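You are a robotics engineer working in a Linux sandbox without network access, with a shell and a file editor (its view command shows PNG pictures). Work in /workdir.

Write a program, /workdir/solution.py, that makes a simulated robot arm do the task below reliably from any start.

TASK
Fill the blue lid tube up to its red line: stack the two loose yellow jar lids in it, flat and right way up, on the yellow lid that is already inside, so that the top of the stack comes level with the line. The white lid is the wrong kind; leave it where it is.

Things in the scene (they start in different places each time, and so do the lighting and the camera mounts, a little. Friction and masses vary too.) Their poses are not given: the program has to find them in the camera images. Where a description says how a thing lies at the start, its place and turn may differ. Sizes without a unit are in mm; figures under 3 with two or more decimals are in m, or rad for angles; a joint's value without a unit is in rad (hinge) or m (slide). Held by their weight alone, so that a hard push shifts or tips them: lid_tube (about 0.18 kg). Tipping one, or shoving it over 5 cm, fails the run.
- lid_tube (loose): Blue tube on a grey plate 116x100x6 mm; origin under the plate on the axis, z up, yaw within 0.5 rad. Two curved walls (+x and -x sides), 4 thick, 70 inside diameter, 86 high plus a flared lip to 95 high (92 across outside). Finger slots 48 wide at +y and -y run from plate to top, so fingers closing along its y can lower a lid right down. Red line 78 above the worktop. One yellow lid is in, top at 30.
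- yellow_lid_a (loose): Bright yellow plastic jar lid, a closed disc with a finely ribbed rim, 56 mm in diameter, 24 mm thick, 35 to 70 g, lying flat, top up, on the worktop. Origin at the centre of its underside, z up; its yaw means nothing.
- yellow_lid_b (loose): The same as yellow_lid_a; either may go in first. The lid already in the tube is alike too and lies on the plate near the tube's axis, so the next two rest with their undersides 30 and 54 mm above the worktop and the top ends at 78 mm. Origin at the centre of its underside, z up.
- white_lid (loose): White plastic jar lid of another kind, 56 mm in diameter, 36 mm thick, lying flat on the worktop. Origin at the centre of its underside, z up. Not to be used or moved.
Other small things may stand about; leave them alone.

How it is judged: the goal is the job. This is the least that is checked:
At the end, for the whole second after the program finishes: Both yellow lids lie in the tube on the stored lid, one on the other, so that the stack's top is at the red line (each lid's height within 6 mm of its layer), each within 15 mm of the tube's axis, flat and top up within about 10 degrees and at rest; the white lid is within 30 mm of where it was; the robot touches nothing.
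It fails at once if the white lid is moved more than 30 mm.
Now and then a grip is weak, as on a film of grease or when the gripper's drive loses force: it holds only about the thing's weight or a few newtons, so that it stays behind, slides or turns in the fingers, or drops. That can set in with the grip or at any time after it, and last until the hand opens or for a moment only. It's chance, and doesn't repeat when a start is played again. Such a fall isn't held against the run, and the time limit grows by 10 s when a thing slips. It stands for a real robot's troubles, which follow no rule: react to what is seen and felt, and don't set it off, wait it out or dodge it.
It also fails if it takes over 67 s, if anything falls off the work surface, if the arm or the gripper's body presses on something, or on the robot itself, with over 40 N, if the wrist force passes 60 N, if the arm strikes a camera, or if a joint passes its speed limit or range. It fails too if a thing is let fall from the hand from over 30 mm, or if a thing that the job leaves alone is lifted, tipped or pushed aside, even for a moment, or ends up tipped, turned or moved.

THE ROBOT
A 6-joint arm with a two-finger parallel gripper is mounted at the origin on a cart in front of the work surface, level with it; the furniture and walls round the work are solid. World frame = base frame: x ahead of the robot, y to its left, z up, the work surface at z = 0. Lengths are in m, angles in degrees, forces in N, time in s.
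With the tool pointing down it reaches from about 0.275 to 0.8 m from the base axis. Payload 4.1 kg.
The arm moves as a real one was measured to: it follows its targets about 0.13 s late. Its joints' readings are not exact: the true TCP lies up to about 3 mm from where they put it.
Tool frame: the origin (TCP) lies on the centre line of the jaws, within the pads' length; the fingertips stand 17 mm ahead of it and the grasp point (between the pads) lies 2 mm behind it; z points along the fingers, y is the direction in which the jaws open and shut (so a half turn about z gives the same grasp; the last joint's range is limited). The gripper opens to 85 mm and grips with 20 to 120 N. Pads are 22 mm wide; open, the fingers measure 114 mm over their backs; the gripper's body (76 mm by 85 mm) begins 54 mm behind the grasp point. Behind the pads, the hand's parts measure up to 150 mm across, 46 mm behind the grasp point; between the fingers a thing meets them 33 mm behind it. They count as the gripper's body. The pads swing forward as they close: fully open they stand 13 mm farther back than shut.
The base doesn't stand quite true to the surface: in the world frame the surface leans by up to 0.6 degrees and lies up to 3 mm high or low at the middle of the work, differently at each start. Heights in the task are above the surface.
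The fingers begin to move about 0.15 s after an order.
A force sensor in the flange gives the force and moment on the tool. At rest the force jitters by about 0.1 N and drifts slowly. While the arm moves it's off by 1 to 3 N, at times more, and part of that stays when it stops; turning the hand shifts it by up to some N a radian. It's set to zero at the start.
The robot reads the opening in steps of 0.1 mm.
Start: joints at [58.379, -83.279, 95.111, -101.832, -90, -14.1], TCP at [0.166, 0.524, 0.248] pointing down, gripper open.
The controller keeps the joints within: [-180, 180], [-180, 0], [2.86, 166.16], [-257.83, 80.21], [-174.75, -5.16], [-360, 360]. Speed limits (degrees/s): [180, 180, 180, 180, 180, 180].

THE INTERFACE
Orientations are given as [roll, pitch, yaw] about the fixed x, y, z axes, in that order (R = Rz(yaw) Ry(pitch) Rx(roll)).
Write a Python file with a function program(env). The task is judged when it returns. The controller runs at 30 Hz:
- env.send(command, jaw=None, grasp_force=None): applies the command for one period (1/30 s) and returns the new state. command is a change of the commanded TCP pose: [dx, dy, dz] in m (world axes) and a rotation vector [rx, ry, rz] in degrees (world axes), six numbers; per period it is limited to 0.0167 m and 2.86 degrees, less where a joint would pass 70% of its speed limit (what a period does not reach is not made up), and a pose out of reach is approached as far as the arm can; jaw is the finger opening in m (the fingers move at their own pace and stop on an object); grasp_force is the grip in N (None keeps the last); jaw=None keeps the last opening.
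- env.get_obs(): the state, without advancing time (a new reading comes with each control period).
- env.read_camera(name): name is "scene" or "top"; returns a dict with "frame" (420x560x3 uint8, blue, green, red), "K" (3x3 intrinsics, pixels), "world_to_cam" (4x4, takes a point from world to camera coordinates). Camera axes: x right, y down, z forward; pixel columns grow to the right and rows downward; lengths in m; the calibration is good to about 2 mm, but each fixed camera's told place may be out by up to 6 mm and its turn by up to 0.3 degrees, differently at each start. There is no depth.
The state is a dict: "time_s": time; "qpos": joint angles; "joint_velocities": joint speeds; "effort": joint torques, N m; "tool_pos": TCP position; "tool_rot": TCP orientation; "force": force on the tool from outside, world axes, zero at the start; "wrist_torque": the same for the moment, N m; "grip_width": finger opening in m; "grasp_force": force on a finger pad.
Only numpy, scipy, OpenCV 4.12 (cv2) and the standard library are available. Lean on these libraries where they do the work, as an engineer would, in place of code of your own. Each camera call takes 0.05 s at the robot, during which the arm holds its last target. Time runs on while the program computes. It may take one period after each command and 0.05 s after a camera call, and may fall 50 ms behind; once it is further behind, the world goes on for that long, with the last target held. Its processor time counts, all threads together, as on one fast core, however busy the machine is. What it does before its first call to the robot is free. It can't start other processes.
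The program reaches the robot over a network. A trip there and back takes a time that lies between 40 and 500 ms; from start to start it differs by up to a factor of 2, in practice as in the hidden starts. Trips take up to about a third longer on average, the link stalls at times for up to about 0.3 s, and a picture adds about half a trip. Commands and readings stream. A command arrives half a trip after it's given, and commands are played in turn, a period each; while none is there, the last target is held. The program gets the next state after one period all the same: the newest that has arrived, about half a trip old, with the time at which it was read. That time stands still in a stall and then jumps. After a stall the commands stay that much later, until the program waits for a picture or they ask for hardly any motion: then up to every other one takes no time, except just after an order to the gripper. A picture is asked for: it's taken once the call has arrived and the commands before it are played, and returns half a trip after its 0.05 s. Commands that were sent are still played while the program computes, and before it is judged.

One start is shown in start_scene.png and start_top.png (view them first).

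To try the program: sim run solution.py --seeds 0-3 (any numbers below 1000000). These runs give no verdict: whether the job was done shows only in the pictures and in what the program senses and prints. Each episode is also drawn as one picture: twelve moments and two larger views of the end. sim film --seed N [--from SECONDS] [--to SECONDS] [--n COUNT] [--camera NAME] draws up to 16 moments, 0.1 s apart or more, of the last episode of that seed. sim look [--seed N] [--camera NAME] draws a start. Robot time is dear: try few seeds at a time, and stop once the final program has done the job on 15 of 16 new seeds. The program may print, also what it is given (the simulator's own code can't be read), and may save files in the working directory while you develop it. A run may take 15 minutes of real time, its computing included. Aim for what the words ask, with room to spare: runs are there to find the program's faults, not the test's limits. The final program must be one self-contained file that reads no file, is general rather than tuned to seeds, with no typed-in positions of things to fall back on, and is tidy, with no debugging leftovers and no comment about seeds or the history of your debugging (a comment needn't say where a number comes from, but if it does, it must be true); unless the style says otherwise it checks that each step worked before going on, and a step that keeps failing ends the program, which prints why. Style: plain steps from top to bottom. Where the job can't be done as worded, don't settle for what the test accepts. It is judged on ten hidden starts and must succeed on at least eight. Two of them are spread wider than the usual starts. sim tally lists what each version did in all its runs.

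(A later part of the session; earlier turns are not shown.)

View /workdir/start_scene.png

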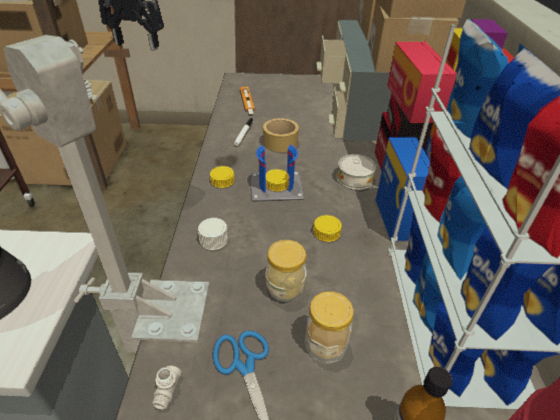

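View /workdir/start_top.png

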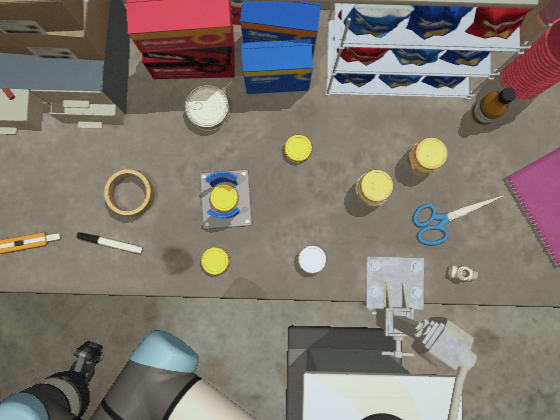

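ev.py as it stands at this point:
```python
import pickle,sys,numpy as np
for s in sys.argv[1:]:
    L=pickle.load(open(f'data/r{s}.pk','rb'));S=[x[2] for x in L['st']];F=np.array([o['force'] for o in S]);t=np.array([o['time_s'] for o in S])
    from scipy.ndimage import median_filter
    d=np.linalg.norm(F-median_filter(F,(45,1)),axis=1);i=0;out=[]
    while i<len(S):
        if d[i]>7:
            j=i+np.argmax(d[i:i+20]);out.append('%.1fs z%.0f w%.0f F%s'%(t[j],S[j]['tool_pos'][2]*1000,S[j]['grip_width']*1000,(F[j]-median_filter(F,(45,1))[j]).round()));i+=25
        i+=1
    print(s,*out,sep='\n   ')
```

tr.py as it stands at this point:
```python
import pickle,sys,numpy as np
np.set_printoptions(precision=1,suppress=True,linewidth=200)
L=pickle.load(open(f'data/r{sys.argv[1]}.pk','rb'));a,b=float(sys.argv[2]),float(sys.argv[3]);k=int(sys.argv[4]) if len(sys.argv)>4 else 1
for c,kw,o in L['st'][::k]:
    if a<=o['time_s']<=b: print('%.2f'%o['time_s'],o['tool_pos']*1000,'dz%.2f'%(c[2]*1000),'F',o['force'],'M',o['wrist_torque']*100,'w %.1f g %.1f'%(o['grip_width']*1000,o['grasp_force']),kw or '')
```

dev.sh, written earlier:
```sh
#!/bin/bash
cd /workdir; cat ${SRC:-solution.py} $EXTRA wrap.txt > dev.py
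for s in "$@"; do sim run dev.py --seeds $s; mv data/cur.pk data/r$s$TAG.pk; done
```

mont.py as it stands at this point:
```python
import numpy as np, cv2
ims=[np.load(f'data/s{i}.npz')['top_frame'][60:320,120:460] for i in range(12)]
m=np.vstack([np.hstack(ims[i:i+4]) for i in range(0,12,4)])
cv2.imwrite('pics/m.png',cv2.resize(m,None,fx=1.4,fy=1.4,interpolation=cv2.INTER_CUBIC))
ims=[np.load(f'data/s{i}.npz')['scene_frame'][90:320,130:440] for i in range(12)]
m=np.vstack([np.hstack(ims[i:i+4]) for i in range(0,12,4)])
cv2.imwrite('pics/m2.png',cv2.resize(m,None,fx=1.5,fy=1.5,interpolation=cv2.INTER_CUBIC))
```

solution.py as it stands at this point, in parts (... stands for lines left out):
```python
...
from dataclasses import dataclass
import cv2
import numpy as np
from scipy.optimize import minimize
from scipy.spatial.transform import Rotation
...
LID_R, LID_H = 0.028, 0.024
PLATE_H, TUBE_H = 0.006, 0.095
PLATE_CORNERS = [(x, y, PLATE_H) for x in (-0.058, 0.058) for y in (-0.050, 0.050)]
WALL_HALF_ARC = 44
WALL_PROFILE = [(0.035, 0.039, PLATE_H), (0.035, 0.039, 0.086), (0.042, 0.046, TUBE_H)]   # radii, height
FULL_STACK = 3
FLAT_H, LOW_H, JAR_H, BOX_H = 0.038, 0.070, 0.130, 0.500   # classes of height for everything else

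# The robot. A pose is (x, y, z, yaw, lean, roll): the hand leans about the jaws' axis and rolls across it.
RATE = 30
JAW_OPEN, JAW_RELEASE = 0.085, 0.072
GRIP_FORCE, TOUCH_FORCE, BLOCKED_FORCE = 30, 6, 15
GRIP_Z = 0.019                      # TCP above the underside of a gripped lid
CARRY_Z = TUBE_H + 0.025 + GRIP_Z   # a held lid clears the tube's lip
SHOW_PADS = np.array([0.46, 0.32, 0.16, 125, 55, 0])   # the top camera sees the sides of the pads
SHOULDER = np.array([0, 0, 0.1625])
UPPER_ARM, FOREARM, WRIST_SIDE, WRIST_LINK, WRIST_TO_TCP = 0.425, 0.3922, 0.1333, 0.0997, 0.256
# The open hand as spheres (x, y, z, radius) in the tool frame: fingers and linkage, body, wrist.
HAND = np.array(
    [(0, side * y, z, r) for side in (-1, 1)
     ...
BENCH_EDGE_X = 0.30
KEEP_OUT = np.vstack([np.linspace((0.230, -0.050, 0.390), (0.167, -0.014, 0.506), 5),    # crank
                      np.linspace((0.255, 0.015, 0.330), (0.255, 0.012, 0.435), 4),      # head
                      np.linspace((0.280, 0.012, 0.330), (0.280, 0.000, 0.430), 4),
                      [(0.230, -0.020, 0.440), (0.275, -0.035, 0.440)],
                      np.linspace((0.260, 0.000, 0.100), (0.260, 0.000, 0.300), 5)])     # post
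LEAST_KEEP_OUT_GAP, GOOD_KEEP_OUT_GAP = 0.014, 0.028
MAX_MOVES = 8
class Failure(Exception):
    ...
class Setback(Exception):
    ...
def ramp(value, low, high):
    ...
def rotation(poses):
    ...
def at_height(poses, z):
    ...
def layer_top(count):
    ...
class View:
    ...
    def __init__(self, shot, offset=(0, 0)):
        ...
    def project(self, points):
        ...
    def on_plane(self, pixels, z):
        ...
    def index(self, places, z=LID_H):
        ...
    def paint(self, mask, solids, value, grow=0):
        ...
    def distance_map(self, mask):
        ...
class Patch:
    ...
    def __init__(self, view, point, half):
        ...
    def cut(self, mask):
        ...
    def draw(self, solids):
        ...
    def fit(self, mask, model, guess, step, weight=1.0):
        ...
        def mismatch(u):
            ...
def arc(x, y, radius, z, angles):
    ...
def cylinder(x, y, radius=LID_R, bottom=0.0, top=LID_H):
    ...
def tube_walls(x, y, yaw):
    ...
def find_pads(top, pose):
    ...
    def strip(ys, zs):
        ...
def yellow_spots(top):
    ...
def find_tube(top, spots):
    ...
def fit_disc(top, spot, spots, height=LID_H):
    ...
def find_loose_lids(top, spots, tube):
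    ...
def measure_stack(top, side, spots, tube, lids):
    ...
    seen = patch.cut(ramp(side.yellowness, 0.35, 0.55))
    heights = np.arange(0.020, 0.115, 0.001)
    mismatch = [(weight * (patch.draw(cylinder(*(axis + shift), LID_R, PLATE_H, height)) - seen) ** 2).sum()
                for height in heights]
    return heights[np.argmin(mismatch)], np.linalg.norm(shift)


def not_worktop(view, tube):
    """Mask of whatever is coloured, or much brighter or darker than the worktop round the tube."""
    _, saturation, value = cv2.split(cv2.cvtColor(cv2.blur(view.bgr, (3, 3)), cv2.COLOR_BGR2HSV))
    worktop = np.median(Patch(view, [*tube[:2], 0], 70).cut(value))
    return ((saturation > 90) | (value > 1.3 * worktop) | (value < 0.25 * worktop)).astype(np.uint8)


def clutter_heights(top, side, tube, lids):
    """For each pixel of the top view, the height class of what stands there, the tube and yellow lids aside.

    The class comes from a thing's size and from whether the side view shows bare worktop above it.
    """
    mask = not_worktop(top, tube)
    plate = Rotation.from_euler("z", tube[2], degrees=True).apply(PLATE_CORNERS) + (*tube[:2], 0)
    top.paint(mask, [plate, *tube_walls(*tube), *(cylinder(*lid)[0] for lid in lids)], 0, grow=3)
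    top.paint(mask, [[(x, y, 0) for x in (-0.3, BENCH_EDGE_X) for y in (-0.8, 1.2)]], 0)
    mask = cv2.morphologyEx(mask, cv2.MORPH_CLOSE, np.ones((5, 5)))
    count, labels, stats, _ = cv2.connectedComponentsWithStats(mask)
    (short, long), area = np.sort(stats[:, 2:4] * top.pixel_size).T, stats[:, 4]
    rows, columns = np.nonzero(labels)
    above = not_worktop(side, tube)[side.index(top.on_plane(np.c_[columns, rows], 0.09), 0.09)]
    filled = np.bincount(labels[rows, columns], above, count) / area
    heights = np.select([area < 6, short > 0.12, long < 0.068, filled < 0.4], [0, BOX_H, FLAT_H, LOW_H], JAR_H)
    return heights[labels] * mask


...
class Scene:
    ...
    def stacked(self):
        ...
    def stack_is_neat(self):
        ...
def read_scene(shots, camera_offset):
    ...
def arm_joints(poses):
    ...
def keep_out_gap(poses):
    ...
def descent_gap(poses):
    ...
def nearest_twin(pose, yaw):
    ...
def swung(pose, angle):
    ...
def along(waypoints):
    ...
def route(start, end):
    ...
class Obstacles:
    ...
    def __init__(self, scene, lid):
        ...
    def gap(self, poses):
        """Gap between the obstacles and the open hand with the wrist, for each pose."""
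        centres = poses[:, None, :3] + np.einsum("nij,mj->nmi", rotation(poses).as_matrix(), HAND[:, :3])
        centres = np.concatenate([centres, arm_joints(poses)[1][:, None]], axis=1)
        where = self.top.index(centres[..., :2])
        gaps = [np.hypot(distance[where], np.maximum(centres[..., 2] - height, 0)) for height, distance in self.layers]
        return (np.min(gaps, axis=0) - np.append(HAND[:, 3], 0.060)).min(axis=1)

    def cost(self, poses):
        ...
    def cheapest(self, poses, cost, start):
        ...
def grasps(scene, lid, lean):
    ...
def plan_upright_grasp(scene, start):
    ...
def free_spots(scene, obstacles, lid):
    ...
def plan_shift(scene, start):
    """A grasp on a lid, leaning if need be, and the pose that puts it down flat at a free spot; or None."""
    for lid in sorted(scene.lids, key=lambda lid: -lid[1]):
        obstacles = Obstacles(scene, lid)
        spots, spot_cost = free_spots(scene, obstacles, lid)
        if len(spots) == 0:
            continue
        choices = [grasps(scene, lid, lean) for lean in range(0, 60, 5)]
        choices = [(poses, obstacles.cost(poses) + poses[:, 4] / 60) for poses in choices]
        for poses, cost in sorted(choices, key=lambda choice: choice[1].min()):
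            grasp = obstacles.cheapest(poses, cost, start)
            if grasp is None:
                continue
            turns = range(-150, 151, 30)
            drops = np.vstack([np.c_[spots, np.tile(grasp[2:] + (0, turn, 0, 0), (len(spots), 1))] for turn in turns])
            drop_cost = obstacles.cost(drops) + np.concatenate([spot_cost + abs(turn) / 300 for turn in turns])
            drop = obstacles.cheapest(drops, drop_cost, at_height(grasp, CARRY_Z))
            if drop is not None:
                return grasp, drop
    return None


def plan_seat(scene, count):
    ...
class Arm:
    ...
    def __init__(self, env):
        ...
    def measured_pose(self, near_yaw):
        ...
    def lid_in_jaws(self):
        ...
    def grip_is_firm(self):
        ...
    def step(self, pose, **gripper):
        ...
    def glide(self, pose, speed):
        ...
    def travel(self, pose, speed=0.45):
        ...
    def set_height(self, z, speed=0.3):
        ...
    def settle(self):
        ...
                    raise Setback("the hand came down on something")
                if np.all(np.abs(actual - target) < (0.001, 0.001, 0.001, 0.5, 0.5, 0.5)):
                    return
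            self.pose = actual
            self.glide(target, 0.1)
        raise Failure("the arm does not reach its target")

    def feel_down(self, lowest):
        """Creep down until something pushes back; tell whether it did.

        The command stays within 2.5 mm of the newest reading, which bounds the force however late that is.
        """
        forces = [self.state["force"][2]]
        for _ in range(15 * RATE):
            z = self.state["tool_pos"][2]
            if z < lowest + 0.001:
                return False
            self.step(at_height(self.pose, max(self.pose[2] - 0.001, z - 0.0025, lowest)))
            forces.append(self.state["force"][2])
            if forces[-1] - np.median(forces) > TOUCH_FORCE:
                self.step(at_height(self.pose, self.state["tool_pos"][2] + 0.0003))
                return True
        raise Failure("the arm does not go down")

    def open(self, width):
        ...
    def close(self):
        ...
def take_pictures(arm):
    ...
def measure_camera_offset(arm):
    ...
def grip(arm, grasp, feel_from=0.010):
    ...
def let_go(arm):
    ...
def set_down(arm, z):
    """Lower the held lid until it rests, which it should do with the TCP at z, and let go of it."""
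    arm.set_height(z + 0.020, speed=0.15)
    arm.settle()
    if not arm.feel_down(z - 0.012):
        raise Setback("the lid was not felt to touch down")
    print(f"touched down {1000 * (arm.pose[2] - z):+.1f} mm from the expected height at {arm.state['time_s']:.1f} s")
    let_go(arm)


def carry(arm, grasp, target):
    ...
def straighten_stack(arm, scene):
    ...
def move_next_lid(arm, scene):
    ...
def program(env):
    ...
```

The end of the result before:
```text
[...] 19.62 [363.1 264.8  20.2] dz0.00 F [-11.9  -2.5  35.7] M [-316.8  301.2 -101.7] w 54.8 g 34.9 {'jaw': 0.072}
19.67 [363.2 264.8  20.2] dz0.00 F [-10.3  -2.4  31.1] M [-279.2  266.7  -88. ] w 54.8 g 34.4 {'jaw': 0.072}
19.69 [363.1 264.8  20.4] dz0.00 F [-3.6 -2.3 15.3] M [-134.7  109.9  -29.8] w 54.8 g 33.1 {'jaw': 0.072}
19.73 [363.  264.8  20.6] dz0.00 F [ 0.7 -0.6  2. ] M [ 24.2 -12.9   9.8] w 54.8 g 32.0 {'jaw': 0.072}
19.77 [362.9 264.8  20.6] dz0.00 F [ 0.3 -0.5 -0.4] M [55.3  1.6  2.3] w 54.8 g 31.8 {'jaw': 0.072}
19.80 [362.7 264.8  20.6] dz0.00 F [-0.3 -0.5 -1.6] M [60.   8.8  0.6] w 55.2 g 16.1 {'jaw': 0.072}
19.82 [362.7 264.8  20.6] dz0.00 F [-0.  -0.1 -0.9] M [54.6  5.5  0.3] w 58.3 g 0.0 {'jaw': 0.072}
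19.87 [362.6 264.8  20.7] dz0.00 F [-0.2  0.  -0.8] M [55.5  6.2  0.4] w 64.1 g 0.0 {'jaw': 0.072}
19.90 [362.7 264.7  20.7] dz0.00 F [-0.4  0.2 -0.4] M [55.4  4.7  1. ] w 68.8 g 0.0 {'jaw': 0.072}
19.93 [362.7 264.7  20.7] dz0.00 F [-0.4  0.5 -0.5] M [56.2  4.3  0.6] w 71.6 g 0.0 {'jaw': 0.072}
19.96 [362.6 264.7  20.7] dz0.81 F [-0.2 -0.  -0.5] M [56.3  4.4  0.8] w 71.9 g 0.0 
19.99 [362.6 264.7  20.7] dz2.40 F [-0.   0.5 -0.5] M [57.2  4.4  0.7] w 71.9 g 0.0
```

```bash
cd /workdir; python3 - <<'E'
s=open('solution.py').read()
def rep(a,b):
    global s
    assert s.count(a)==1,(a,s.count(a)); s=s.replace(a,b)
rep("def feel_down(self, lowest):","def feel_down(self, lowest, gentle_below=0.0):")
rep("The command stays within 2.5 mm of the newest reading, which bounds the force however late that is.","The command stays close to the newest reading, which bounds the force however late that is.")
rep("            self.step(at_height(self.pose, max(self.pose[2] - 0.001, z - 0.0025, lowest)))","            lead = 0.0014 if z < gentle_below else 0.0025\n            self.step(at_height(self.pose, max(self.pose[2] - 0.001, z - lead, lowest)))")
rep("arm.feel_down(z - 0.012)","arm.feel_down(z - 0.012, gentle_below=z + 0.006)")
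rep("= 30, 6, 15","= 30, 5, 20")
open('solution.py','w').write(s)
E
./dev.sh 20 21 22 23 24 25 | grep -v -e drawn -e '1 run'; python3 ev.py 20 21 22 23 24 25
```

```text
seed 20: ran (55.5 s, 0.77 s of it while the program computed)
  peaks (forces smoothed over 0.04 s; joint_speed as a share of its limit): {'wrist_N': 16.81, 'joint_speed': 0.56}
  printed:
    the top camera is out by [0.1 7.3] mm (match 0.95)
    stack top at 29 mm, 2.3 mm off the tube's axis at [0.461 0.362]; loose lids at [[0.638, 0.114], [0.388, 0.188]]
    touched down -0.1 mm from the expected height at 11.7 s
    stack top at 29 mm, 2.3 mm off the tube's axis at [0.461 0.362]; loose lids at [[0.638, 0.114], [0.359, 0.281]]
    touched down +0.7 mm from the expected height at 23.8 s
    stack top at 54 mm, 1.7 mm off the tube's axis at [0.461 0.362]; loose lids at [[0.638, 0.114]]
    touched down -2.4 mm from the expected height at 39.5 s
    stack top at 55 mm, 2.2 mm off the tube's axis at [0.461 0.362]; loose lids at [[0.36, 0.269]]
    touched down +0.7 mm from the expected height at 51.3 s
    stack top at 79 mm, 2.8 mm off the tube's axis at [0.461 0.362]; loose lids at []
    done: the stack is level with the red line
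seed 21: ran (41.88 s, 0.62 s of it while the program computed)
  peaks (forces smoothed over 0.04 s; joint_speed as a share of its limit): {'wrist_N': 12.93, 'joint_speed': 0.41}
  printed:
    the top camera is out by [-5.9 -4.3] mm (match 0.97)
    stack top at 28 mm, 1.7 mm off the tube's axis at [0.571 0.265]; loose lids at [[0.47, 0.344], [0.547, 0.075]]
    touched down +0.0 mm from the expected height at 11.2 s
    stack top at 53 mm, 0.7 mm off the tube's axis at [0.571 0.265]; loose lids at [[0.547, 0.075]]
    touched down +0.5 mm from the expected height at 25.4 s
    stack top at 53 mm, 0.6 mm off the tube's axis at [0.571 0.265]; loose lids at [[0.421, 0.293]]
    touched down -0.6 mm from the expected height at 37.3 s
    stack top at 78 mm, 1.4 mm off the tube's axis at [0.571 0.265]; loose lids at []
    done: the stack is level with the red line
seed 22: ran (66.78 s, 1.05 s of it while the program computed)
  peaks (forces smoothed over 0.04 s; joint_speed as a share of its limit): {'wrist_N': 12.58, 'joint_speed': 0.54}
  printed:
    the top camera is out by [-0.   3.3] mm (match 0.98)
    stack top at 28 mm, 1.8 mm off the tube's axis at [0.546 0.359]; loose lids at [[0.647, 0.074], [0.445, 0.222]]
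    touched down +11.2 mm from the expected height at 12.4 s
    stack top at 28 mm, 1.8 mm off the tube's axis at [0.546 0.36 ]; loose lids at [[0.647, 0.074], [0.454, 0.304]]
    touched down +0.2 mm from the expected height at 24.1 s
    stack top at 51 mm, 0.9 mm off the tube's axis at [0.546 0.36 ]; loose lids at [[0.647, 0.074]]
    setback at 32.4 s: the lid slipped out of the fingers
    stack top at 51 mm, 0.7 mm off the tube's axis at [0.546 0.359]; loose lids at [[0.646, 0.073]]
    touched down +0.3 mm from the expected height at 48.8 s
    stack top at 52 mm, 0.7 mm off the tube's axis at [0.546 0.359]; loose lids at [[0.436, 0.386]]
    touched down -10.0 mm from the expected height at 62.2 s
    stack top at 76 mm, 2.4 mm off the tube's axis at [0.547 0.359]; loose lids at []
    done: the stack is level with the red line
seed 23: ran (37.11 s, 0.47 s of it while the program computed)
  peaks (forces smoothed over 0.04 s; joint_speed as a share of its limit): {'wrist_N': 12.24, 'joint_speed': 0.4}
  printed:
    the top camera is out by [-1.9  3.3] mm (match 0.90)
    stack top at 28 mm, 1.1 mm off the tube's axis at [0.441 0.372]; loose lids at [[0.605, 0.264], [0.332, 0.304]]
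    touched down +0.7 mm from the expected height at 11.0 s
    stack top at 52 mm, 0.8 mm off the tube's axis at [0.441 0.372]; loose lids at [[0.605, 0.264]]
    setback at 18.6 s: the lid slipped out of the fingers
    stack top at 52 mm, 0.8 mm off the tube's axis at [0.441 0.372]; loose lids at [[0.604, 0.263]]
    setback at 33.1 s: the lid was not felt to touch down
    stack top at 78 mm, 1.6 mm off the tube's axis at [0.441 0.372]; loose lids at []
    done: the stack is level with the red line
seed 24: ran (38.23 s, 0.56 s of it while the program computed)
  peaks (forces smoothed over 0.04 s; joint_speed as a share of its limit): {'wrist_N': 18.02, 'joint_speed': 0.57}
  printed:
    the top camera is out by [ 3.7 -6.2] mm (match 0.94)
    stack top at 28 mm, 0.6 mm off the tube's axis at [0.445 0.371]; loose lids at [[0.364, 0.257], [0.443, 0.209]]
    touched down +2.2 mm from the expected height at 10.8 s
    stack top at 53 mm, 0.7 mm off the tube's axis at [0.446 0.371]; loose lids at [[0.443, 0.209]]
    touched down +0.5 mm from the expected height at 22.7 s
    stack top at 53 mm, 0.6 mm off the tube's axis at [0.446 0.371]; loose lids at [[0.368, 0.266]]
    touched down +2.0 mm from the expected height at 34.2 s
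    stack top at 78 mm, 2.0 mm off the tube's axis at [0.446 0.371]; loose lids at []
    done: the stack is level with the red line
seed 25: ran (3.81 s, 0.28 s of it while the program computed)
  peaks (forces smoothed over 0.04 s; joint_speed as a share of its limit): {'wrist_N': 0.84, 'joint_speed': 0.36}
  printed:
    the top camera is out by [3.2 3.8] mm (match 0.97)
    stack top at 28 mm, 3.4 mm off the tube's axis at [0.486 0.312]; loose lids at [[0.508, 0.049], [0.63, 0.14]]
    stopped: no loose lid can be reached safely
20
   6.0s z21 w55 F[-11.   4.  31.]
   11.8s z20 w55 F[-5. -1. 19.]
   18.3s z19 w55 F[-8. -5. 31.]
   24.0s z49 w55 F[-4. -2. 16.]
   39.6s z20 w55 F[-5. -1. 17.]
   46.1s z19 w55 F[-1. -1. 11.]
   51.4s z73 w55 F[-4. -2. 14.]
21
   11.3s z49 w55 F[-2. -1. 12.]
   19.4s z23 w55 F[ 2.  4. 22.]
   25.5s z23 w55 F[-2.  0. 15.]
   37.4s z72 w55 F[-3. -1. 12.]
22
   6.4s z21 w55 F[-2.  0.  9.]
   12.4s z31 w55 F[-0. -4. 13.]
   18.9s z19 w55 F[-8. -1. 29.]
   24.2s z49 w55 F[-3. -2. 12.]
   48.9s z23 w55 F[-3. -1. 10.]
   62.3s z63 w55 F[-3. -1. 11.]
23
   5.8s z19 w55 F[ 1.  1. 10.]
   11.1s z49 w55 F[-3. -2. 14.]
   17.9s z19 w55 F[-7. -2. 28.]
   33.3s z62 w55 F[-2. -1.  9.]
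24
   6.0s z19 w55 F[-9. -2. 33.]
   10.8s z51 w55 F[-3. -2. 12.]
   17.3s z21 w55 F[-11.   4.  30.]
   22.8s z21 w55 F[-6. -2. 21.]
   29.5s z19 w55 F[-9. -2. 32.]
   34.3s z75 w55 F[-5. -2. 14.]
25
```

```bash
cd /workdir; cat > t13.py <<'E'
import pickle,sys
from solution import *
np.set_printoptions(precision=3,suppress=True,linewidth=250)
def loadr(s,k=0,off=(0,0)):
    c=pickle.load(open(f'data/r{s}.pk','rb'))['cam'];pairs=[(a[2],b[2]) for a,b in zip(c,c[1:]) if a[0]=='top' and b[0]=='scene']
    return read_scene(dict(zip(('top','scene'),pairs[k])),np.array(off))
def table(sc,l):
    ob=Obstacles(sc,l)
    print('yaw   ',' '.join('%7d'%y for y in range(20,180,10)))
    for lean in range(10,75,5):
        P=grasps(sc,l,lean);g=ob.gap(P);k=descent_gap(P);print('%5d '%lean,' '.join('%3d/%3d'%(g[j]*1000,max(k[j]*1000,-99)) for j in range(4,36,2)))
if __name__=='__main__':
    sc=loadr(25,0,(.0032,.0038))
    for l in sc.lids: table(sc,l)
    im=sc.top.bgr.copy()
    for (h,D),c in zip(Obstacles(sc,sc.lids[0]).layers,((0,255,0),(255,0,0),(255,255,0),(0,128,255),(255,0,255))): im[D==0]=im[D==0]//2+np.array(c)//2
    cv2.imwrite('pics/m.png',cv2.resize(np.hstack([sc.top.bgr,im]),None,fx=1.6,fy=1.6))
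E
python3 t13.py; python3 tr.py 22 6.1 12.6 5 | cut -c1-130;python3 tr.py 22 60 62.4 4 | cut -c1-130
```

View /workdir/pics/m.png

```text
stack top at 28 mm, 3.4 mm off the tube's axis at [0.486 0.312]; loose lids at [[0.507, 0.049], [0.63, 0.14]]
yaw         20      30      40      50      60      70      80      90     100     110     120     130     140     150     160     170
   10  -55/-36 -49/-34 -46/-31 -43/-27 -39/-25 -35/-25 -27/-25 -22/-29 -22/-32 -22/-36 -22/-36 -21/-33 -21/-36 -14/-35  -4/-32  -5/-33
   15  -60/-24 -48/-23 -46/-21 -46/-19 -46/-23 -46/-26 -43/-26 -34/-28 -22/-28 -22/-31 -22/-32 -21/-33 -18/-36 -10/-36  -3/-33  -4/-35
   20  -48/-14 -46/-12 -46/-12 -46/-18 -46/-26 -46/-33 -46/-34 -41/-35 -25/-35 -22/-36 -22/-27 -21/-28 -16/-34  -7/-33  -2/-29  -3/-33
   25  -46/ -5 -46/ -4 -46/ -7 -46/-13 -46/-19 -46/-24 -46/-25 -41/-31 -24/-36 -22/-31 -22/-32 -21/-31 -12/-29  -6/-34   0/-29  -3/-24
   30  -46/ -6 -46/ -6 -46/ -4 -46/ -6 -46/-10 -46/-13 -46/-16 -41/-23 -25/-27 -22/-29 -21/-33 -21/-33 -10/-27  -6/-31   0/-34  -3/-25
   35  -51/ -6 -46/ -5 -57/ -2 -46/ -1 -46/ -1 -46/ -3 -46/ -7 -40/-13 -25/-17 -22/-19 -21/-24 -16/-33 -10/-33  -4/-29   0/-30  -3/-30
   40  -60/  1 -60/  0 -60/ -1 -54/  0 -46/  4 -46/  5 -46/  0 -38/ -4 -33/ -8 -29/ -9 -22/-15 -15/-24 -12/-36  -3/-37   0/-38  -3/-99
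   45  -60/  3 -60/  6 -60/  8 -60/  5 -51/  6 -46/ 10 -46/  9 -41/  4 -41/  0 -39/ -1 -31/ -6 -20/-16 -18/-29  -7/-43   0/-42  -3/-99
   50  -60/ -7 -60/ -3 -60/  4 -60/ 10 -60/ 11 -46/ 12 -46/ 16 -46/ 12 -46/  8 -46/  6 -32/  1 -30/ -7 -30/-20 -19/-36   0/-99  -3/-99
   55  -60/-11 -60/-10 -60/ -3 -57/  5 -60/ 14 -53/ 16 -46/ 18 -41/ 19 -46/ 15 -46/ 13 -43/  8 -44/  0 -44/-15 -25/-40  -8/-99 -15/-99
   60  -49/-12 -54/ -9 -60/ -3 -60/  4 -60/ 12 -60/ 21 -46/ 21 -43/ 24 -43/ 22 -46/ 20 -46/ 15 -46/  6 -46/ -8 -28/-31 -16/-99 -26/-99
   65  -47/-12 -46/ -9 -57/ -2 -60/  7 -60/ 15 -57/ 20 -52/ 27 -46/ 26 -41/ 27 -46/ 25 -43/ 21 -46/ 12 -46/ -3 -25/-30 -20/-99 -37/-99
   70  -60/ -3 -49/ -6 -57/ -1 -60/  8 -47/ 15 -46/ 24 -60/ 29 -46/ 30 -46/ 30 -46/ 29 -43/ 26 -46/ 18 -49/  2 -27/-21 -21/-99 -43/-99
yaw         20      30      40      50      60      70      80      90     100     110     120     130     140     150     160     170
   10  -60/  2 -60/  3 -60/  3 -60/  2 -60/  2 -60/  1 -60/  1 -55/  1 -48/  2 -42/  3 -36/  1 -32/  0 -30/ -4 -27/ -7 -24/-10 -22/-13
   15  -60/  9 -60/ 10 -60/ 12 -60/ 12 -60/ 10 -60/  8 -60/  6 -60/  5 -51/  5 -40/  6 -30/  5 -21/  1 -22/ -3 -22/ -8 -22/-14 -31/-19
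   20  -60/  2 -60/  3 -60/  5 -60/  8 -60/ 12 -60/ 17 -60/ 13 -60/ 10 -57/  9 -45/  9 -30/  9 -21/  6 -22/  0 -22/ -7 -22/-15 -37/-23
   25  -53/ -6 -60/ -2 -60/  2 -60/  6 -60/  9 -60/ 14 -60/ 19 -57/ 17 -60/ 14 -43/ 12 -25/ 13 -18/  9 -21/  2 -22/ -5 -22/-13 -37/-24
   30  -46/ -6 -55/ -2 -60/  1 -60/  7 -55/ 11 -53/ 14 -57/ 19 -53/ 24 -60/ 20 -49/ 17 -28/ 16 -16/ 14 -21/  5 -21/ -5 -22/-16 -37/-27
   35  -60/-99 -60/-99 -60/-99 -60/ 10 -46/ 14 -43/ 18 -43/ 20 -46/ 25 -60/ 27 -57/ 22 -31/ 19 -12/ 18 -18/  8 -21/ -3 -22/-17 -37/-30
   40  -60/-99 -60/-99 -60/-99 -60/-99 -46/ 17 -46/ 21 -43/ 25 -43/ 28 -55/ 31 -55/ 28 -31/ 24 -10/ 21 -17/ 13 -28/  0 -31/-15 -35/-30
   45  -51/-99 -60/-99 -60/-99 -60/-99 -46/-99 -40/ 25 -46/ 29 -41/ 32 -40/ 35 -51/ 35 -30/ 30 -14/ 25 -18/ 18 -32/  3 -39/-12 -37/-28
   50  -60/-99 -60/-99 -60/-99 -53/-99 -46/-99 -46/ 29 -40/ 33 -46/ 37 -26/ 39 -39/ 40 -26/ 37 -34/ 31 -20/ 23 -35/  8 -46/ -8 -43/-24
   55  -60/-99 -60/-99 -57/-99 -51/-99 -46/-99 -41/-99 -46/ 36 -41/ 41 -24/ 45 -26/ 45 -45/ 44 -46/ 40 -28/ 28 -37/ 13 -43/ -4 -44/-22
   60  -60/-99 -60/-99 -49/-99 -60/-99 -55/-99 -46/-99 -37/ 42 -41/ 45 -25/ 48 -32/ 50 -60/ 49 -52/ 45 -37/ 35 -33/ 19 -51/  0 -60/-21
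   65  -60/-99 -60/-99 -49/-99 -60/-99 -60/-99 -43/-99 -40/ 51 -46/ 47 -26/ 51 -33/ 52 -57/ 51 -53/ 48 -42/ 41 -33/ 26 -47/  5 -60/-19
   70  -60/-99 -60/-99 -60/-99 -60/-99 -60/-99 -51/-99 -46/ 63 -46/ 52 -25/ 54 -28/ 56 -52/ 57 -53/ 52 -45/ 45 -34/ 34 -46/ 13 -60/-11
6.38 [445.8 222.8  21.1] dz0.00 F [-2.8  0.1 10.4] M [-13.7  66.6  -9.8] w 54.8 g 30.7 
6.55 [445.9 222.9  21.3] dz0.00 F [-1.5  0.3  6.1] M [22.3 31.4 -4.9] w 54.8 g 31.0 
6.71 [445.9 222.9  21.3] dz3.20 F [-1.4  0.3  6. ] M [24.  31.5 -3.7] w 54.8 g 31.0 
6.88 [445.6 222.8  24.5] dz5.79 F [-0.5 -0.5 -1.7] M [ 47.5 -11.4   1.8] w 54.8 g 31.8 
7.05 [445.6 222.8  42.9] dz6.61 F [-0.3 -0.7 -2.3] M [ 47.7 -10.3   0.1] w 54.8 g 31.8 
7.21 [445.8 222.9  70.5] dz5.40 F [-0.7 -0.9 -1.3] M [ 43.  -10.9   3.4] w 54.8 g 31.8 
7.25 [445.9 222.9  78.5] dz2.53 F [-0.1 -0.4 -0.9] M [ 43.6 -11.5   0.9] w 54.8 g 31.8 
7.55 [445.8 222.9 122.2] dz0.00 F [-1.9  0.  -1.2] M [ 43.4 -10.    1.8] w 54.8 g 31.8 
7.71 [445.9 222.9 135.2] dz0.00 F [-0.5  0.8  0.2] M [41.6 -9.6  3.3] w 54.8 g 31.8 
7.88 [444.9 224.6 138.7] dz0.00 F [-0.4 -0.6  0.9] M [ 40.3 -11.9   3. ] w 54.8 g 31.8 
8.04 [440.1 233.9 138.9] dz0.00 F [-0.1 -0.   1.1] M [ 34.4 -16.    1.3] w 54.8 g 31.7 
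8.21 [431.  251.8 138.9] dz0.00 F [-0.7 -0.3  1.2] M [ 27.4 -16.3   2.6] w 54.8 g 31.8 
8.38 [418.5 276.4 138.9] dz0.00 F [-0.4 -1.5 -1.2] M [ 13.7 -13.6   1.4] w 54.8 g 31.8 
8.55 [403.1 306.7 138.8] dz0.00 F [-1.3 -0.2 -0.4] M [ 4.5 -4.2  1.1] w 54.8 g 31.8 
8.72 [387.8 336.5 138.8] dz0.00 F [ 0.   0.3 -0.1] M [-2.1 11.6  2.4] w 54.8 g 31.8 
8.88 [374.2 362.8 138.8] dz0.00 F [1.2 0.8 1.2] M [-4.2 24.2  2.7] w 54.8 g 31.8 
9.04 [362.3 385.5 138.8] dz0.00 F [-0.9  1.2 -2. ] M [ 0.8 38.9  1.2] w 54.8 g 31.8 
9.21 [354.3 400.9 138.9] dz0.00 F [-0.   2.1 -0.7] M [ 4.4 47.7  2.1] w 54.8 g 31.8 
9.38 [351.2 407.1 138.9] dz0.00 F [ 0.1  1.8 -0.5] M [11.3 53.8  3.8] w 54.8 g 31.8 
9.54 [359.9 397.9 138.9] dz0.00 F [-1.3  3.6 -1.4] M [15.6 58.9 10.4] w 54.8 g 31.8 
9.72 [385.9 369.3 139. ] dz0.00 F [-0.5  2.6  0.3] M [10.5 51.1  7.1] w 54.8 g 31.8 
9.88 [416.  335.7 139. ] dz0.00 F [0.8 1.1 1.2] M [ 7.3 36.8  3.1] w 54.8 g 31.8 
10.05 [437.8 311.  138.9] dz0.00 F [1.3 0.3 1. ] M [ 2.6 31.8  4. ] w 54.8 g 31.8 
10.22 [443.9 304.  138.9] dz0.00 F [ 0.   2.6 -0.2] M [13.  41.3  5.9] w 54.8 g 31.8 
10.38 [444.4 303.5 138.8] dz-2.19 F [-0.1  1.6 -0.9] M [15.  44.8  6.2] w 54.8 g 31.8 
10.54 [444.5 303.5 133.5] dz-4.07 F [0.1 1.3 0. ] M [14.6 41.3  5.3] w 54.8 g 31.8 
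10.71 [444.5 303.6 118.3] dz-4.94 F [ 0.4  1.4 -0. ] M [16.5 40.2  4.3] w 54.8 g 31.8 
10.88 [444.5 303.6  94.6] dz-4.56 F [-1.1  1.6  0.3] M [14.3 42.9  3.5] w 54.8 g 31.8 
11.05 [444.5 303.5  70.8] dz-3.04 F [-0.6  2.3 -1.8] M [16.5 44.8  7.3] w 54.8 g 31.8 
11.22 [444.3 303.5  51.8] dz-0.75 F [ 1.   1.8 -0.8] M [14.2 45.2  2.8] w 54.8 g 31.8 
11.38 [444.3 303.4  42.4] dz0.00 F [ 0.6  2.1 -0.9] M [15.9 45.3  5.4] w 54.8 g 31.8 
11.54 [444.4 303.5  41. ] dz-0.13 F [ 0.8  1.5 -0.4] M [15.5 42.6  5.1] w 54.8 g 31.8 
11.71 [444.4 303.5  38.9] dz-0.51 F [ 0.6  1.2 -0.3] M [14.5 44.7  2.8] w 54.8 g 31.8 
11.88 [444.4 303.5  37. ] dz-0.42 F [ 0.5  0.9 -0.5] M [13.8 45.5  4.7] w 54.8 g 31.8 
12.04 [444.4 303.5  35. ] dz-0.29 F [-0.5  1.2 -0.1] M [15.4 43.   4. ] w 54.8 g 31.8 
12.21 [444.4 303.5  33.1] dz-0.47 F [ 0.2  1.5 -0.3] M [15.1 44.5  5.9] w 54.8 g 31.8 
12.38 [444.8 303.4  31.7] dz2.52 F [ 0.4 -1.5  8.5] M [-70.   -5.3  -7.7] w 54.8 g 32.4 
12.54 [444.8 303.4  31.8] dz0.00 F [-1.3 -0.1  5.1] M [-31.   39.3  -4.9] w 54.8 g 32.3 {'jaw': 0.072}
60.11 [546.4 359.3  73.1] dz-0.20 F [-0.6  1.9 -0.2] M [6.6 0.5 4.5] w 55.4 g 16.3 
60.24 [546.5 359.3  72.4] dz-0.09 F [0.2 1.  2.4] M [-4.5  1.3  2.2] w 55.4 g 16.3 
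60.38 [546.5 359.3  71.7] dz-0.19 F [0.  1.2 2.6] M [-0.1 -3.1  4.5] w 55.4 g 16.3 
60.52 [546.5 359.3  71. ] dz-0.16 F [0.  1.6 3. ] M [-1.7 -3.3  4.1] w 55.4 g 16.3 
60.65 [546.5 359.3  70.3] dz-0.18 F [-0.9  1.4  2.7] M [-1.3 -2.2  3.8] w 55.4 g 16.3 
60.77 [546.5 359.3  69.7] dz-0.17 F [-0.9  1.2  2.1] M [-3.5 -2.4  3.8] w 55.4 g 16.3 
60.91 [546.5 359.3  69. ] dz-0.12 F [-0.5  1.7  2.4] M [-3.7 -2.1  3.6] w 55.4 g 16.3 
61.05 [546.5 359.3  68.2] dz-0.14 F [-0.5  1.6  1.7] M [-5.2 -0.4  4.8] w 55.5 g 16.3 
61.17 [546.5 359.3  67.6] dz-0.12 F [-1.   1.2  2.7] M [-3.7 -2.   5.6] w 55.5 g 16.3 
61.32 [546.5 359.3  66.9] dz-0.12 F [-0.2  1.9  2.1] M [-3.6 -3.3  5.1] w 55.5 g 16.3 
61.45 [546.5 359.3  66.2] dz-0.22 F [-0.7  0.9  2.3] M [-3.6 -2.4  3.4] w 55.5 g 16.3 
61.58 [546.5 359.3  65.6] dz-0.17 F [-0.2  0.9  2.4] M [-5.6 -1.9  3.8] w 55.5 g 16.3 
61.71 [546.5 359.3  64.9] dz-0.18 F [-1.2  1.4  4. ] M [-3.5  2.1  4.3] w 55.5 g 16.4 
61.84 [546.5 359.4  64.2] dz-0.24 F [-0.3  1.8  2.3] M [18.7 -0.3  3.8] w 55.5 g 16.0 
61.98 [546.5 359.4  63.5] dz-0.11 F [-0.3  1.8  2. ] M [19.6  3.1  5.9] w 55.5 g 16.3 
62.11 [546.5 359.4  62.9] dz-0.17 F [-0.5  2.1  1.7] M [21.4  2.6  3.9] w 55.5 g 16.7 
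62.24 [546.6 359.5  62.7] dz0.00 F [-3.6  0.8 11.2] M [-29.6  89.6   3.4] w 55.2 g 31.9 {'jaw': 0.072}
62.38 [546.6 359.5  62.8] dz0.00 F [0.1 1.7 1.2] M [12.  -8.9  4.6] w 55.2 g 31.6 {'jaw': 0.072}
```

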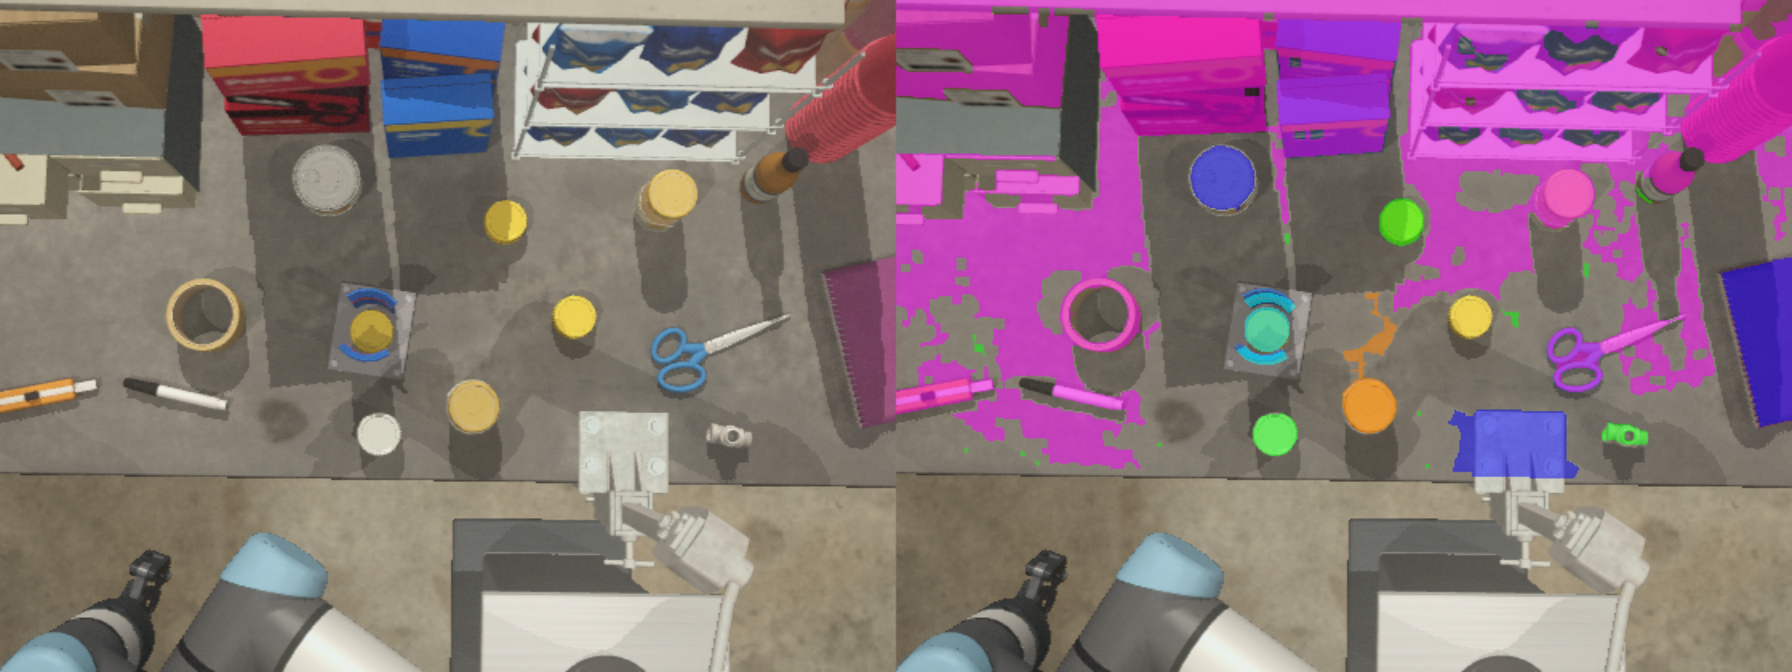

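```bash
cd /workdir; python3 - <<'E'
s=open('solution.py').read()
def rep(a,b):
    global s
    assert s.count(a)==1,(a,s.count(a)); s=s.replace(a,b)
rep('''def not_worktop(view, tube):
    """Mask of whatever is coloured, or much brighter or darker than the worktop round the tube."""''','''def not_worktop(view):
    """Mask of whatever is coloured, or much brighter or darker than the lit worktop."""''')
rep("    worktop = np.median(Patch(view, [*tube[:2], 0], 70).cut(value))\n",
"    bench = view.index(np.mgrid[BENCH_EDGE_X:0.68:0.01, -0.1:0.7:0.01].reshape(2, -1).T, 0)\n    worktop = np.percentile(value[bench][saturation[bench] < 90], 75)\n")
rep("not_worktop(top, tube)","not_worktop(top)");rep("not_worktop(side, tube)","not_worktop(side)")
rep("(value > 1.3 * worktop) | (value < 0.25 * worktop)","(value > 1.25 * worktop) | (value < 0.25 * worktop)")
rep("for lean in range(0, 60, 5)]","for lean in range(0, 70, 5)]")
rep("        return (np.min(gaps, axis=0) - np.append","        gaps.append(centres[..., 2] + 0.010)   # the worktop, which the fingertips have to come close to\n        return (np.min(gaps, axis=0) - np.append")
open('solution.py','w').write(s)
E
python3 t13.py
cat > t14.py <<'E'
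from t13 import *
# jar height: ray from the top view through the jar's centre, matched against the side view
for s in (20,22,25,24):
    c=pickle.load(open(f'data/r{s}.pk','rb'))['cam'];top,side=View(c[0][2]),View(c[1][2])
    for sp in yellow_spots(top):
        ce,r,mm=fit_disc(top,sp,[])
        if r>.03:
            px=top.project([*ce,.012]);res=[]
            P=Patch(side,[*top.on_plane(px,.1),.1],45);y=P.cut(side.yellow);val=P.cut(side.bgr[...,2].astype(np.float32))
            m=(y>.5);cols=m[:,40:51].mean(1)>.5;k=45
            while k>0 and cols[k]:k-=1
            for z in np.arange(.08,.15,.002):
                d=P.draw(cylinder(*top.on_plane(px,z),r*(top.pose[2,3]-z)/(top.pose[2,3]-.02),z-.01,z))[:,40:51].mean(1)>.5
                res.append((abs(np.argmax(d)-k-1),z))
            print(s,ce,round(r,4),min(res))
E
python3 t14.py
cat > piv.txt <<'E'

def program(env):
    arm = Arm(env); shots = take_pictures(arm); off = measure_camera_offset(arm); sc = read_scene(shots, off)
    g, d = plan_shift(sc, arm.pose); print(g, d)
    grip(arm, g); env.read_camera("scene")
    arm.set_height(CARRY_Z, speed=0.2); arm.settle(); env.read_camera("scene")
    arm.travel(at_height(d, CARRY_Z), speed=0.3); arm.settle(); env.read_camera("scene")
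    set_down(arm, d[2])
E
EXTRA=piv.txt TAG=p ./dev.sh 22; python3 - <<'E'
import pickle,cv2,numpy as np
from solution import *
L=pickle.load(open('data/r22p.pk','rb'));T=[]
for n,t,r in L['cam'][3:]:
    o=min((x[2] for x in L['st']),key=lambda o:abs(o['time_s']-t));x,y=View(r).project(o['tool_pos']).astype(int)
    T.append(cv2.resize(cv2.convertScaleAbs(r['frame'][y-40:y+30,x-35:x+35],alpha=1.4),None,fx=8,fy=8,interpolation=cv2.INTER_CUBIC))
cv2.imwrite('pics/m2.png',np.hstack(T))
E
```

View /workdir/pics/m2.png

```text
stack top at 28 mm, 3.4 mm off the tube's axis at [0.486 0.312]; loose lids at [[0.507, 0.049], [0.63, 0.14]]
yaw         20      30      40      50      60      70      80      90     100     110     120     130     140     150     160     170
   10   18/-36  18/-34  18/-31  18/-27  18/-25  18/-25  18/-25  18/-29  18/-32  18/-36  18/-36  18/-33  18/-36  18/-35  18/-32  18/-33
   15   18/-24  18/-23  18/-21  18/-19  18/-23  18/-26  18/-26  18/-28  18/-28  18/-31  18/-32  18/-33  18/-36  18/-36  18/-33  18/-35
   20   19/-14  19/-12  19/-12  19/-18  19/-26  19/-33  19/-34  19/-35  19/-35  19/-36  19/-27  19/-28  19/-34  19/-33  19/-29  19/-33
   25   20/ -5  20/ -4  20/ -7  20/-13  20/-19  20/-24  20/-25  20/-31  20/-36  20/-31  20/-32  20/-31  20/-29  20/-34  20/-29  20/-24
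   30   20/ -6  20/ -6  20/ -4  20/ -6  20/-10  20/-13  20/-16  20/-23  20/-27  20/-29  20/-33  20/-33  20/-27  20/-31  20/-34  20/-25
   35    6/ -6  18/ -5  20/ -2  20/ -1  20/ -1  20/ -3  20/ -7  20/-13  20/-17  20/-19  20/-24  20/-33  20/-33  20/-29  20/-30  20/-30
   40  -11/  1   1/  0  20/ -1  20/  0  20/  4  20/  5  20/  0  20/ -4  20/ -8  20/ -9  20/-15  20/-24  20/-36  20/-37  20/-38  20/-99
   45  -28/  3  -7/  6  11/  8  20/  5  20/  6  20/ 10  20/  9  20/  4  20/  0  20/ -1  20/ -6  20/-16  16/-29  14/-43  20/-42  14/-99
   50  -43/ -7 -17/ -3  -2/  4  20/ 10  20/ 11  20/ 12  20/ 16  20/ 12  20/  8  20/  6  20/  1   7/ -7  -4/-20  -1/-36  11/-99   5/-99
   55  -43/-11 -32/-10 -15/ -3  11/  5  19/ 14  20/ 16  20/ 18  20/ 19  20/ 15  20/ 13  14/  8  -9/  0 -26/-15 -16/-40   4/-99  -3/-99
   60  -46/-12 -46/ -9 -25/ -3   1/  4  12/ 12  20/ 21  12/ 21   5/ 24  10/ 22  16/ 20   5/ 15 -21/  6 -44/ -8 -23/-31   5/-99 -10/-99
   65  -43/-12 -46/ -9 -33/ -2  -5/  7   4/ 15  15/ 20  -4/ 27 -12/ 26 -10/ 27  -2/ 25   1/ 21 -19/ 12 -39/ -3 -23/-30  -8/-99 -13/-99
   70  -47/ -3 -46/ -6 -39/ -1 -15/  8  -4/ 15  11/ 24 -20/ 29 -32/ 30 -31/ 30 -17/ 29  -7/ 26 -14/ 18 -34/  2 -30/-21 -32/-99 -33/-99
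yaw         20      30      40      50      60      70      80      90     100     110     120     130     140     150     160     170
   10    0/  2   2/  3   5/  3  11/  2  10/  2   8/  1   8/  1  13/  1  18/  2  18/  3  18/  1  18/  0  18/ -4  18/ -7  18/-10  18/-13
   15  -24/  9 -19/ 10 -14/ 12  -7/ 12   3/ 10   7/  8  10/  6  16/  5  18/  5  18/  6  18/  5  18/  1  18/ -3  18/ -8  18/-14  18/-19
   20  -46/  2 -40/  3 -33/  5 -21/  8 -10/ 12   5/ 17  10/ 13  16/ 10  18/  9  19/  9  19/  9  19/  6  19/  0  19/ -7  19/-15  19/-23
   25  -46/ -6 -46/ -2 -46/  2 -37/  6 -21/  9  -4/ 14  13/ 19  15/ 17  17/ 14  20/ 12  20/ 13  20/  9  20/  2  20/ -5  20/-13  20/-24
   30  -46/ -6 -46/ -2 -46/  1 -46/  7 -35/ 11 -13/ 14   8/ 19  15/ 24  17/ 20  20/ 17  20/ 16  20/ 14  20/  5  20/ -5  20/-16  20/-27
   35  -46/-99 -46/-99 -46/-99 -46/ 10 -46/ 14 -22/ 18   5/ 20  14/ 25  19/ 27  20/ 22  20/ 19  20/ 18  20/  8  20/ -3  20/-17  20/-30
   40  -60/-99 -57/-99 -46/-99 -46/-99 -46/ 17 -22/ 21   5/ 25  13/ 28  19/ 31  20/ 28  20/ 24  20/ 21  20/ 13  20/  0  20/-15  20/-30
   45  -51/-99 -60/-99 -60/-99 -46/-99 -43/-99 -21/ 25   4/ 29  13/ 32  19/ 35  20/ 35  20/ 30  20/ 25  20/ 18  20/  3  13/-12   5/-28
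   50  -60/-99 -60/-99 -60/-99 -46/-99 -46/-99 -22/ 29   5/ 33  13/ 37  18/ 39  20/ 40  14/ 37  11/ 31  18/ 23  20/  8  -5/ -8 -17/-24
   55  -60/-99 -60/-99 -53/-99 -51/-99 -46/-99 -21/-99   4/ 36  13/ 41  20/ 45  13/ 45   0/ 44  -4/ 40   4/ 28  12/ 13 -20/ -4 -40/-22
   60  -60/-99 -60/-99 -46/-99 -60/-99 -55/-99 -23/-99   4/ 42  13/ 45  19/ 48   2/ 50 -15/ 49 -20/ 45  -9/ 35  -6/ 19 -22/  0 -60/-21
   65  -60/-99 -60/-99 -49/-99 -60/-99 -60/-99 -35/-99   2/ 51  12/ 47  19/ 51  -9/ 52 -30/ 51 -37/ 48 -34/ 41 -24/ 26 -18/  5 -57/-19
   70  -60/-99 -60/-99 -60/-99 -60/-99 -60/-99 -51/-99  -8/ 63  12/ 52  17/ 54 -15/ 56 -42/ 57 -46/ 52 -43/ 45 -33/ 34 -31/ 13 -55/-11
20 [0.523 0.015] 0.0317 (np.int64(0), np.float64(0.10000000000000002))
22 [ 0.602 -0.083] 0.032 (np.int64(0), np.float64(0.09200000000000001))
22 [ 0.521 -0.002] 0.0321 (np.int64(0), np.float64(0.09200000000000001))
25 [0.386 0.173] 0.0321 (np.int64(0), np.float64(0.09200000000000001))
25 [ 0.668 -0.082] 0.0309 (np.int64(0), np.float64(0.08800000000000001))
24 [ 0.666 -0.049] 0.0321 (np.int64(0), np.float64(0.084))
24 [0.539 0.057] 0.0324 (np.int64(0), np.float64(0.084))
seed 22: ran (15.38 s, 0.23 s of it while the program computed)
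  peaks (forces smoothed over 0.04 s; joint_speed as a share of its limit): {'wrist_N': 12.36, 'joint_speed': 0.53}
  printed:
    the top camera is out by [-0.   3.3] mm (match 0.98)
    stack top at 28 mm, 1.8 mm off the tube's axis at [0.546 0.359]; loose lids at [[0.647, 0.074], [0.445, 0.222]]
    [4.45752829e-01 2.22831534e-01 2.10000000e-02 7.50000000e+01
     1.50000000e+01 0.00000000e+00] [4.44413063e-01 3.03491608e-01 2.10000000e-02 1.65000000e+02
     1.50000000e+01 0.00000000e+00]
    touched down +11.2 mm from the expected height at 13.0 s
seed 22 drawn, picture: /workdir/pics/film_40_22.png
1 run
```

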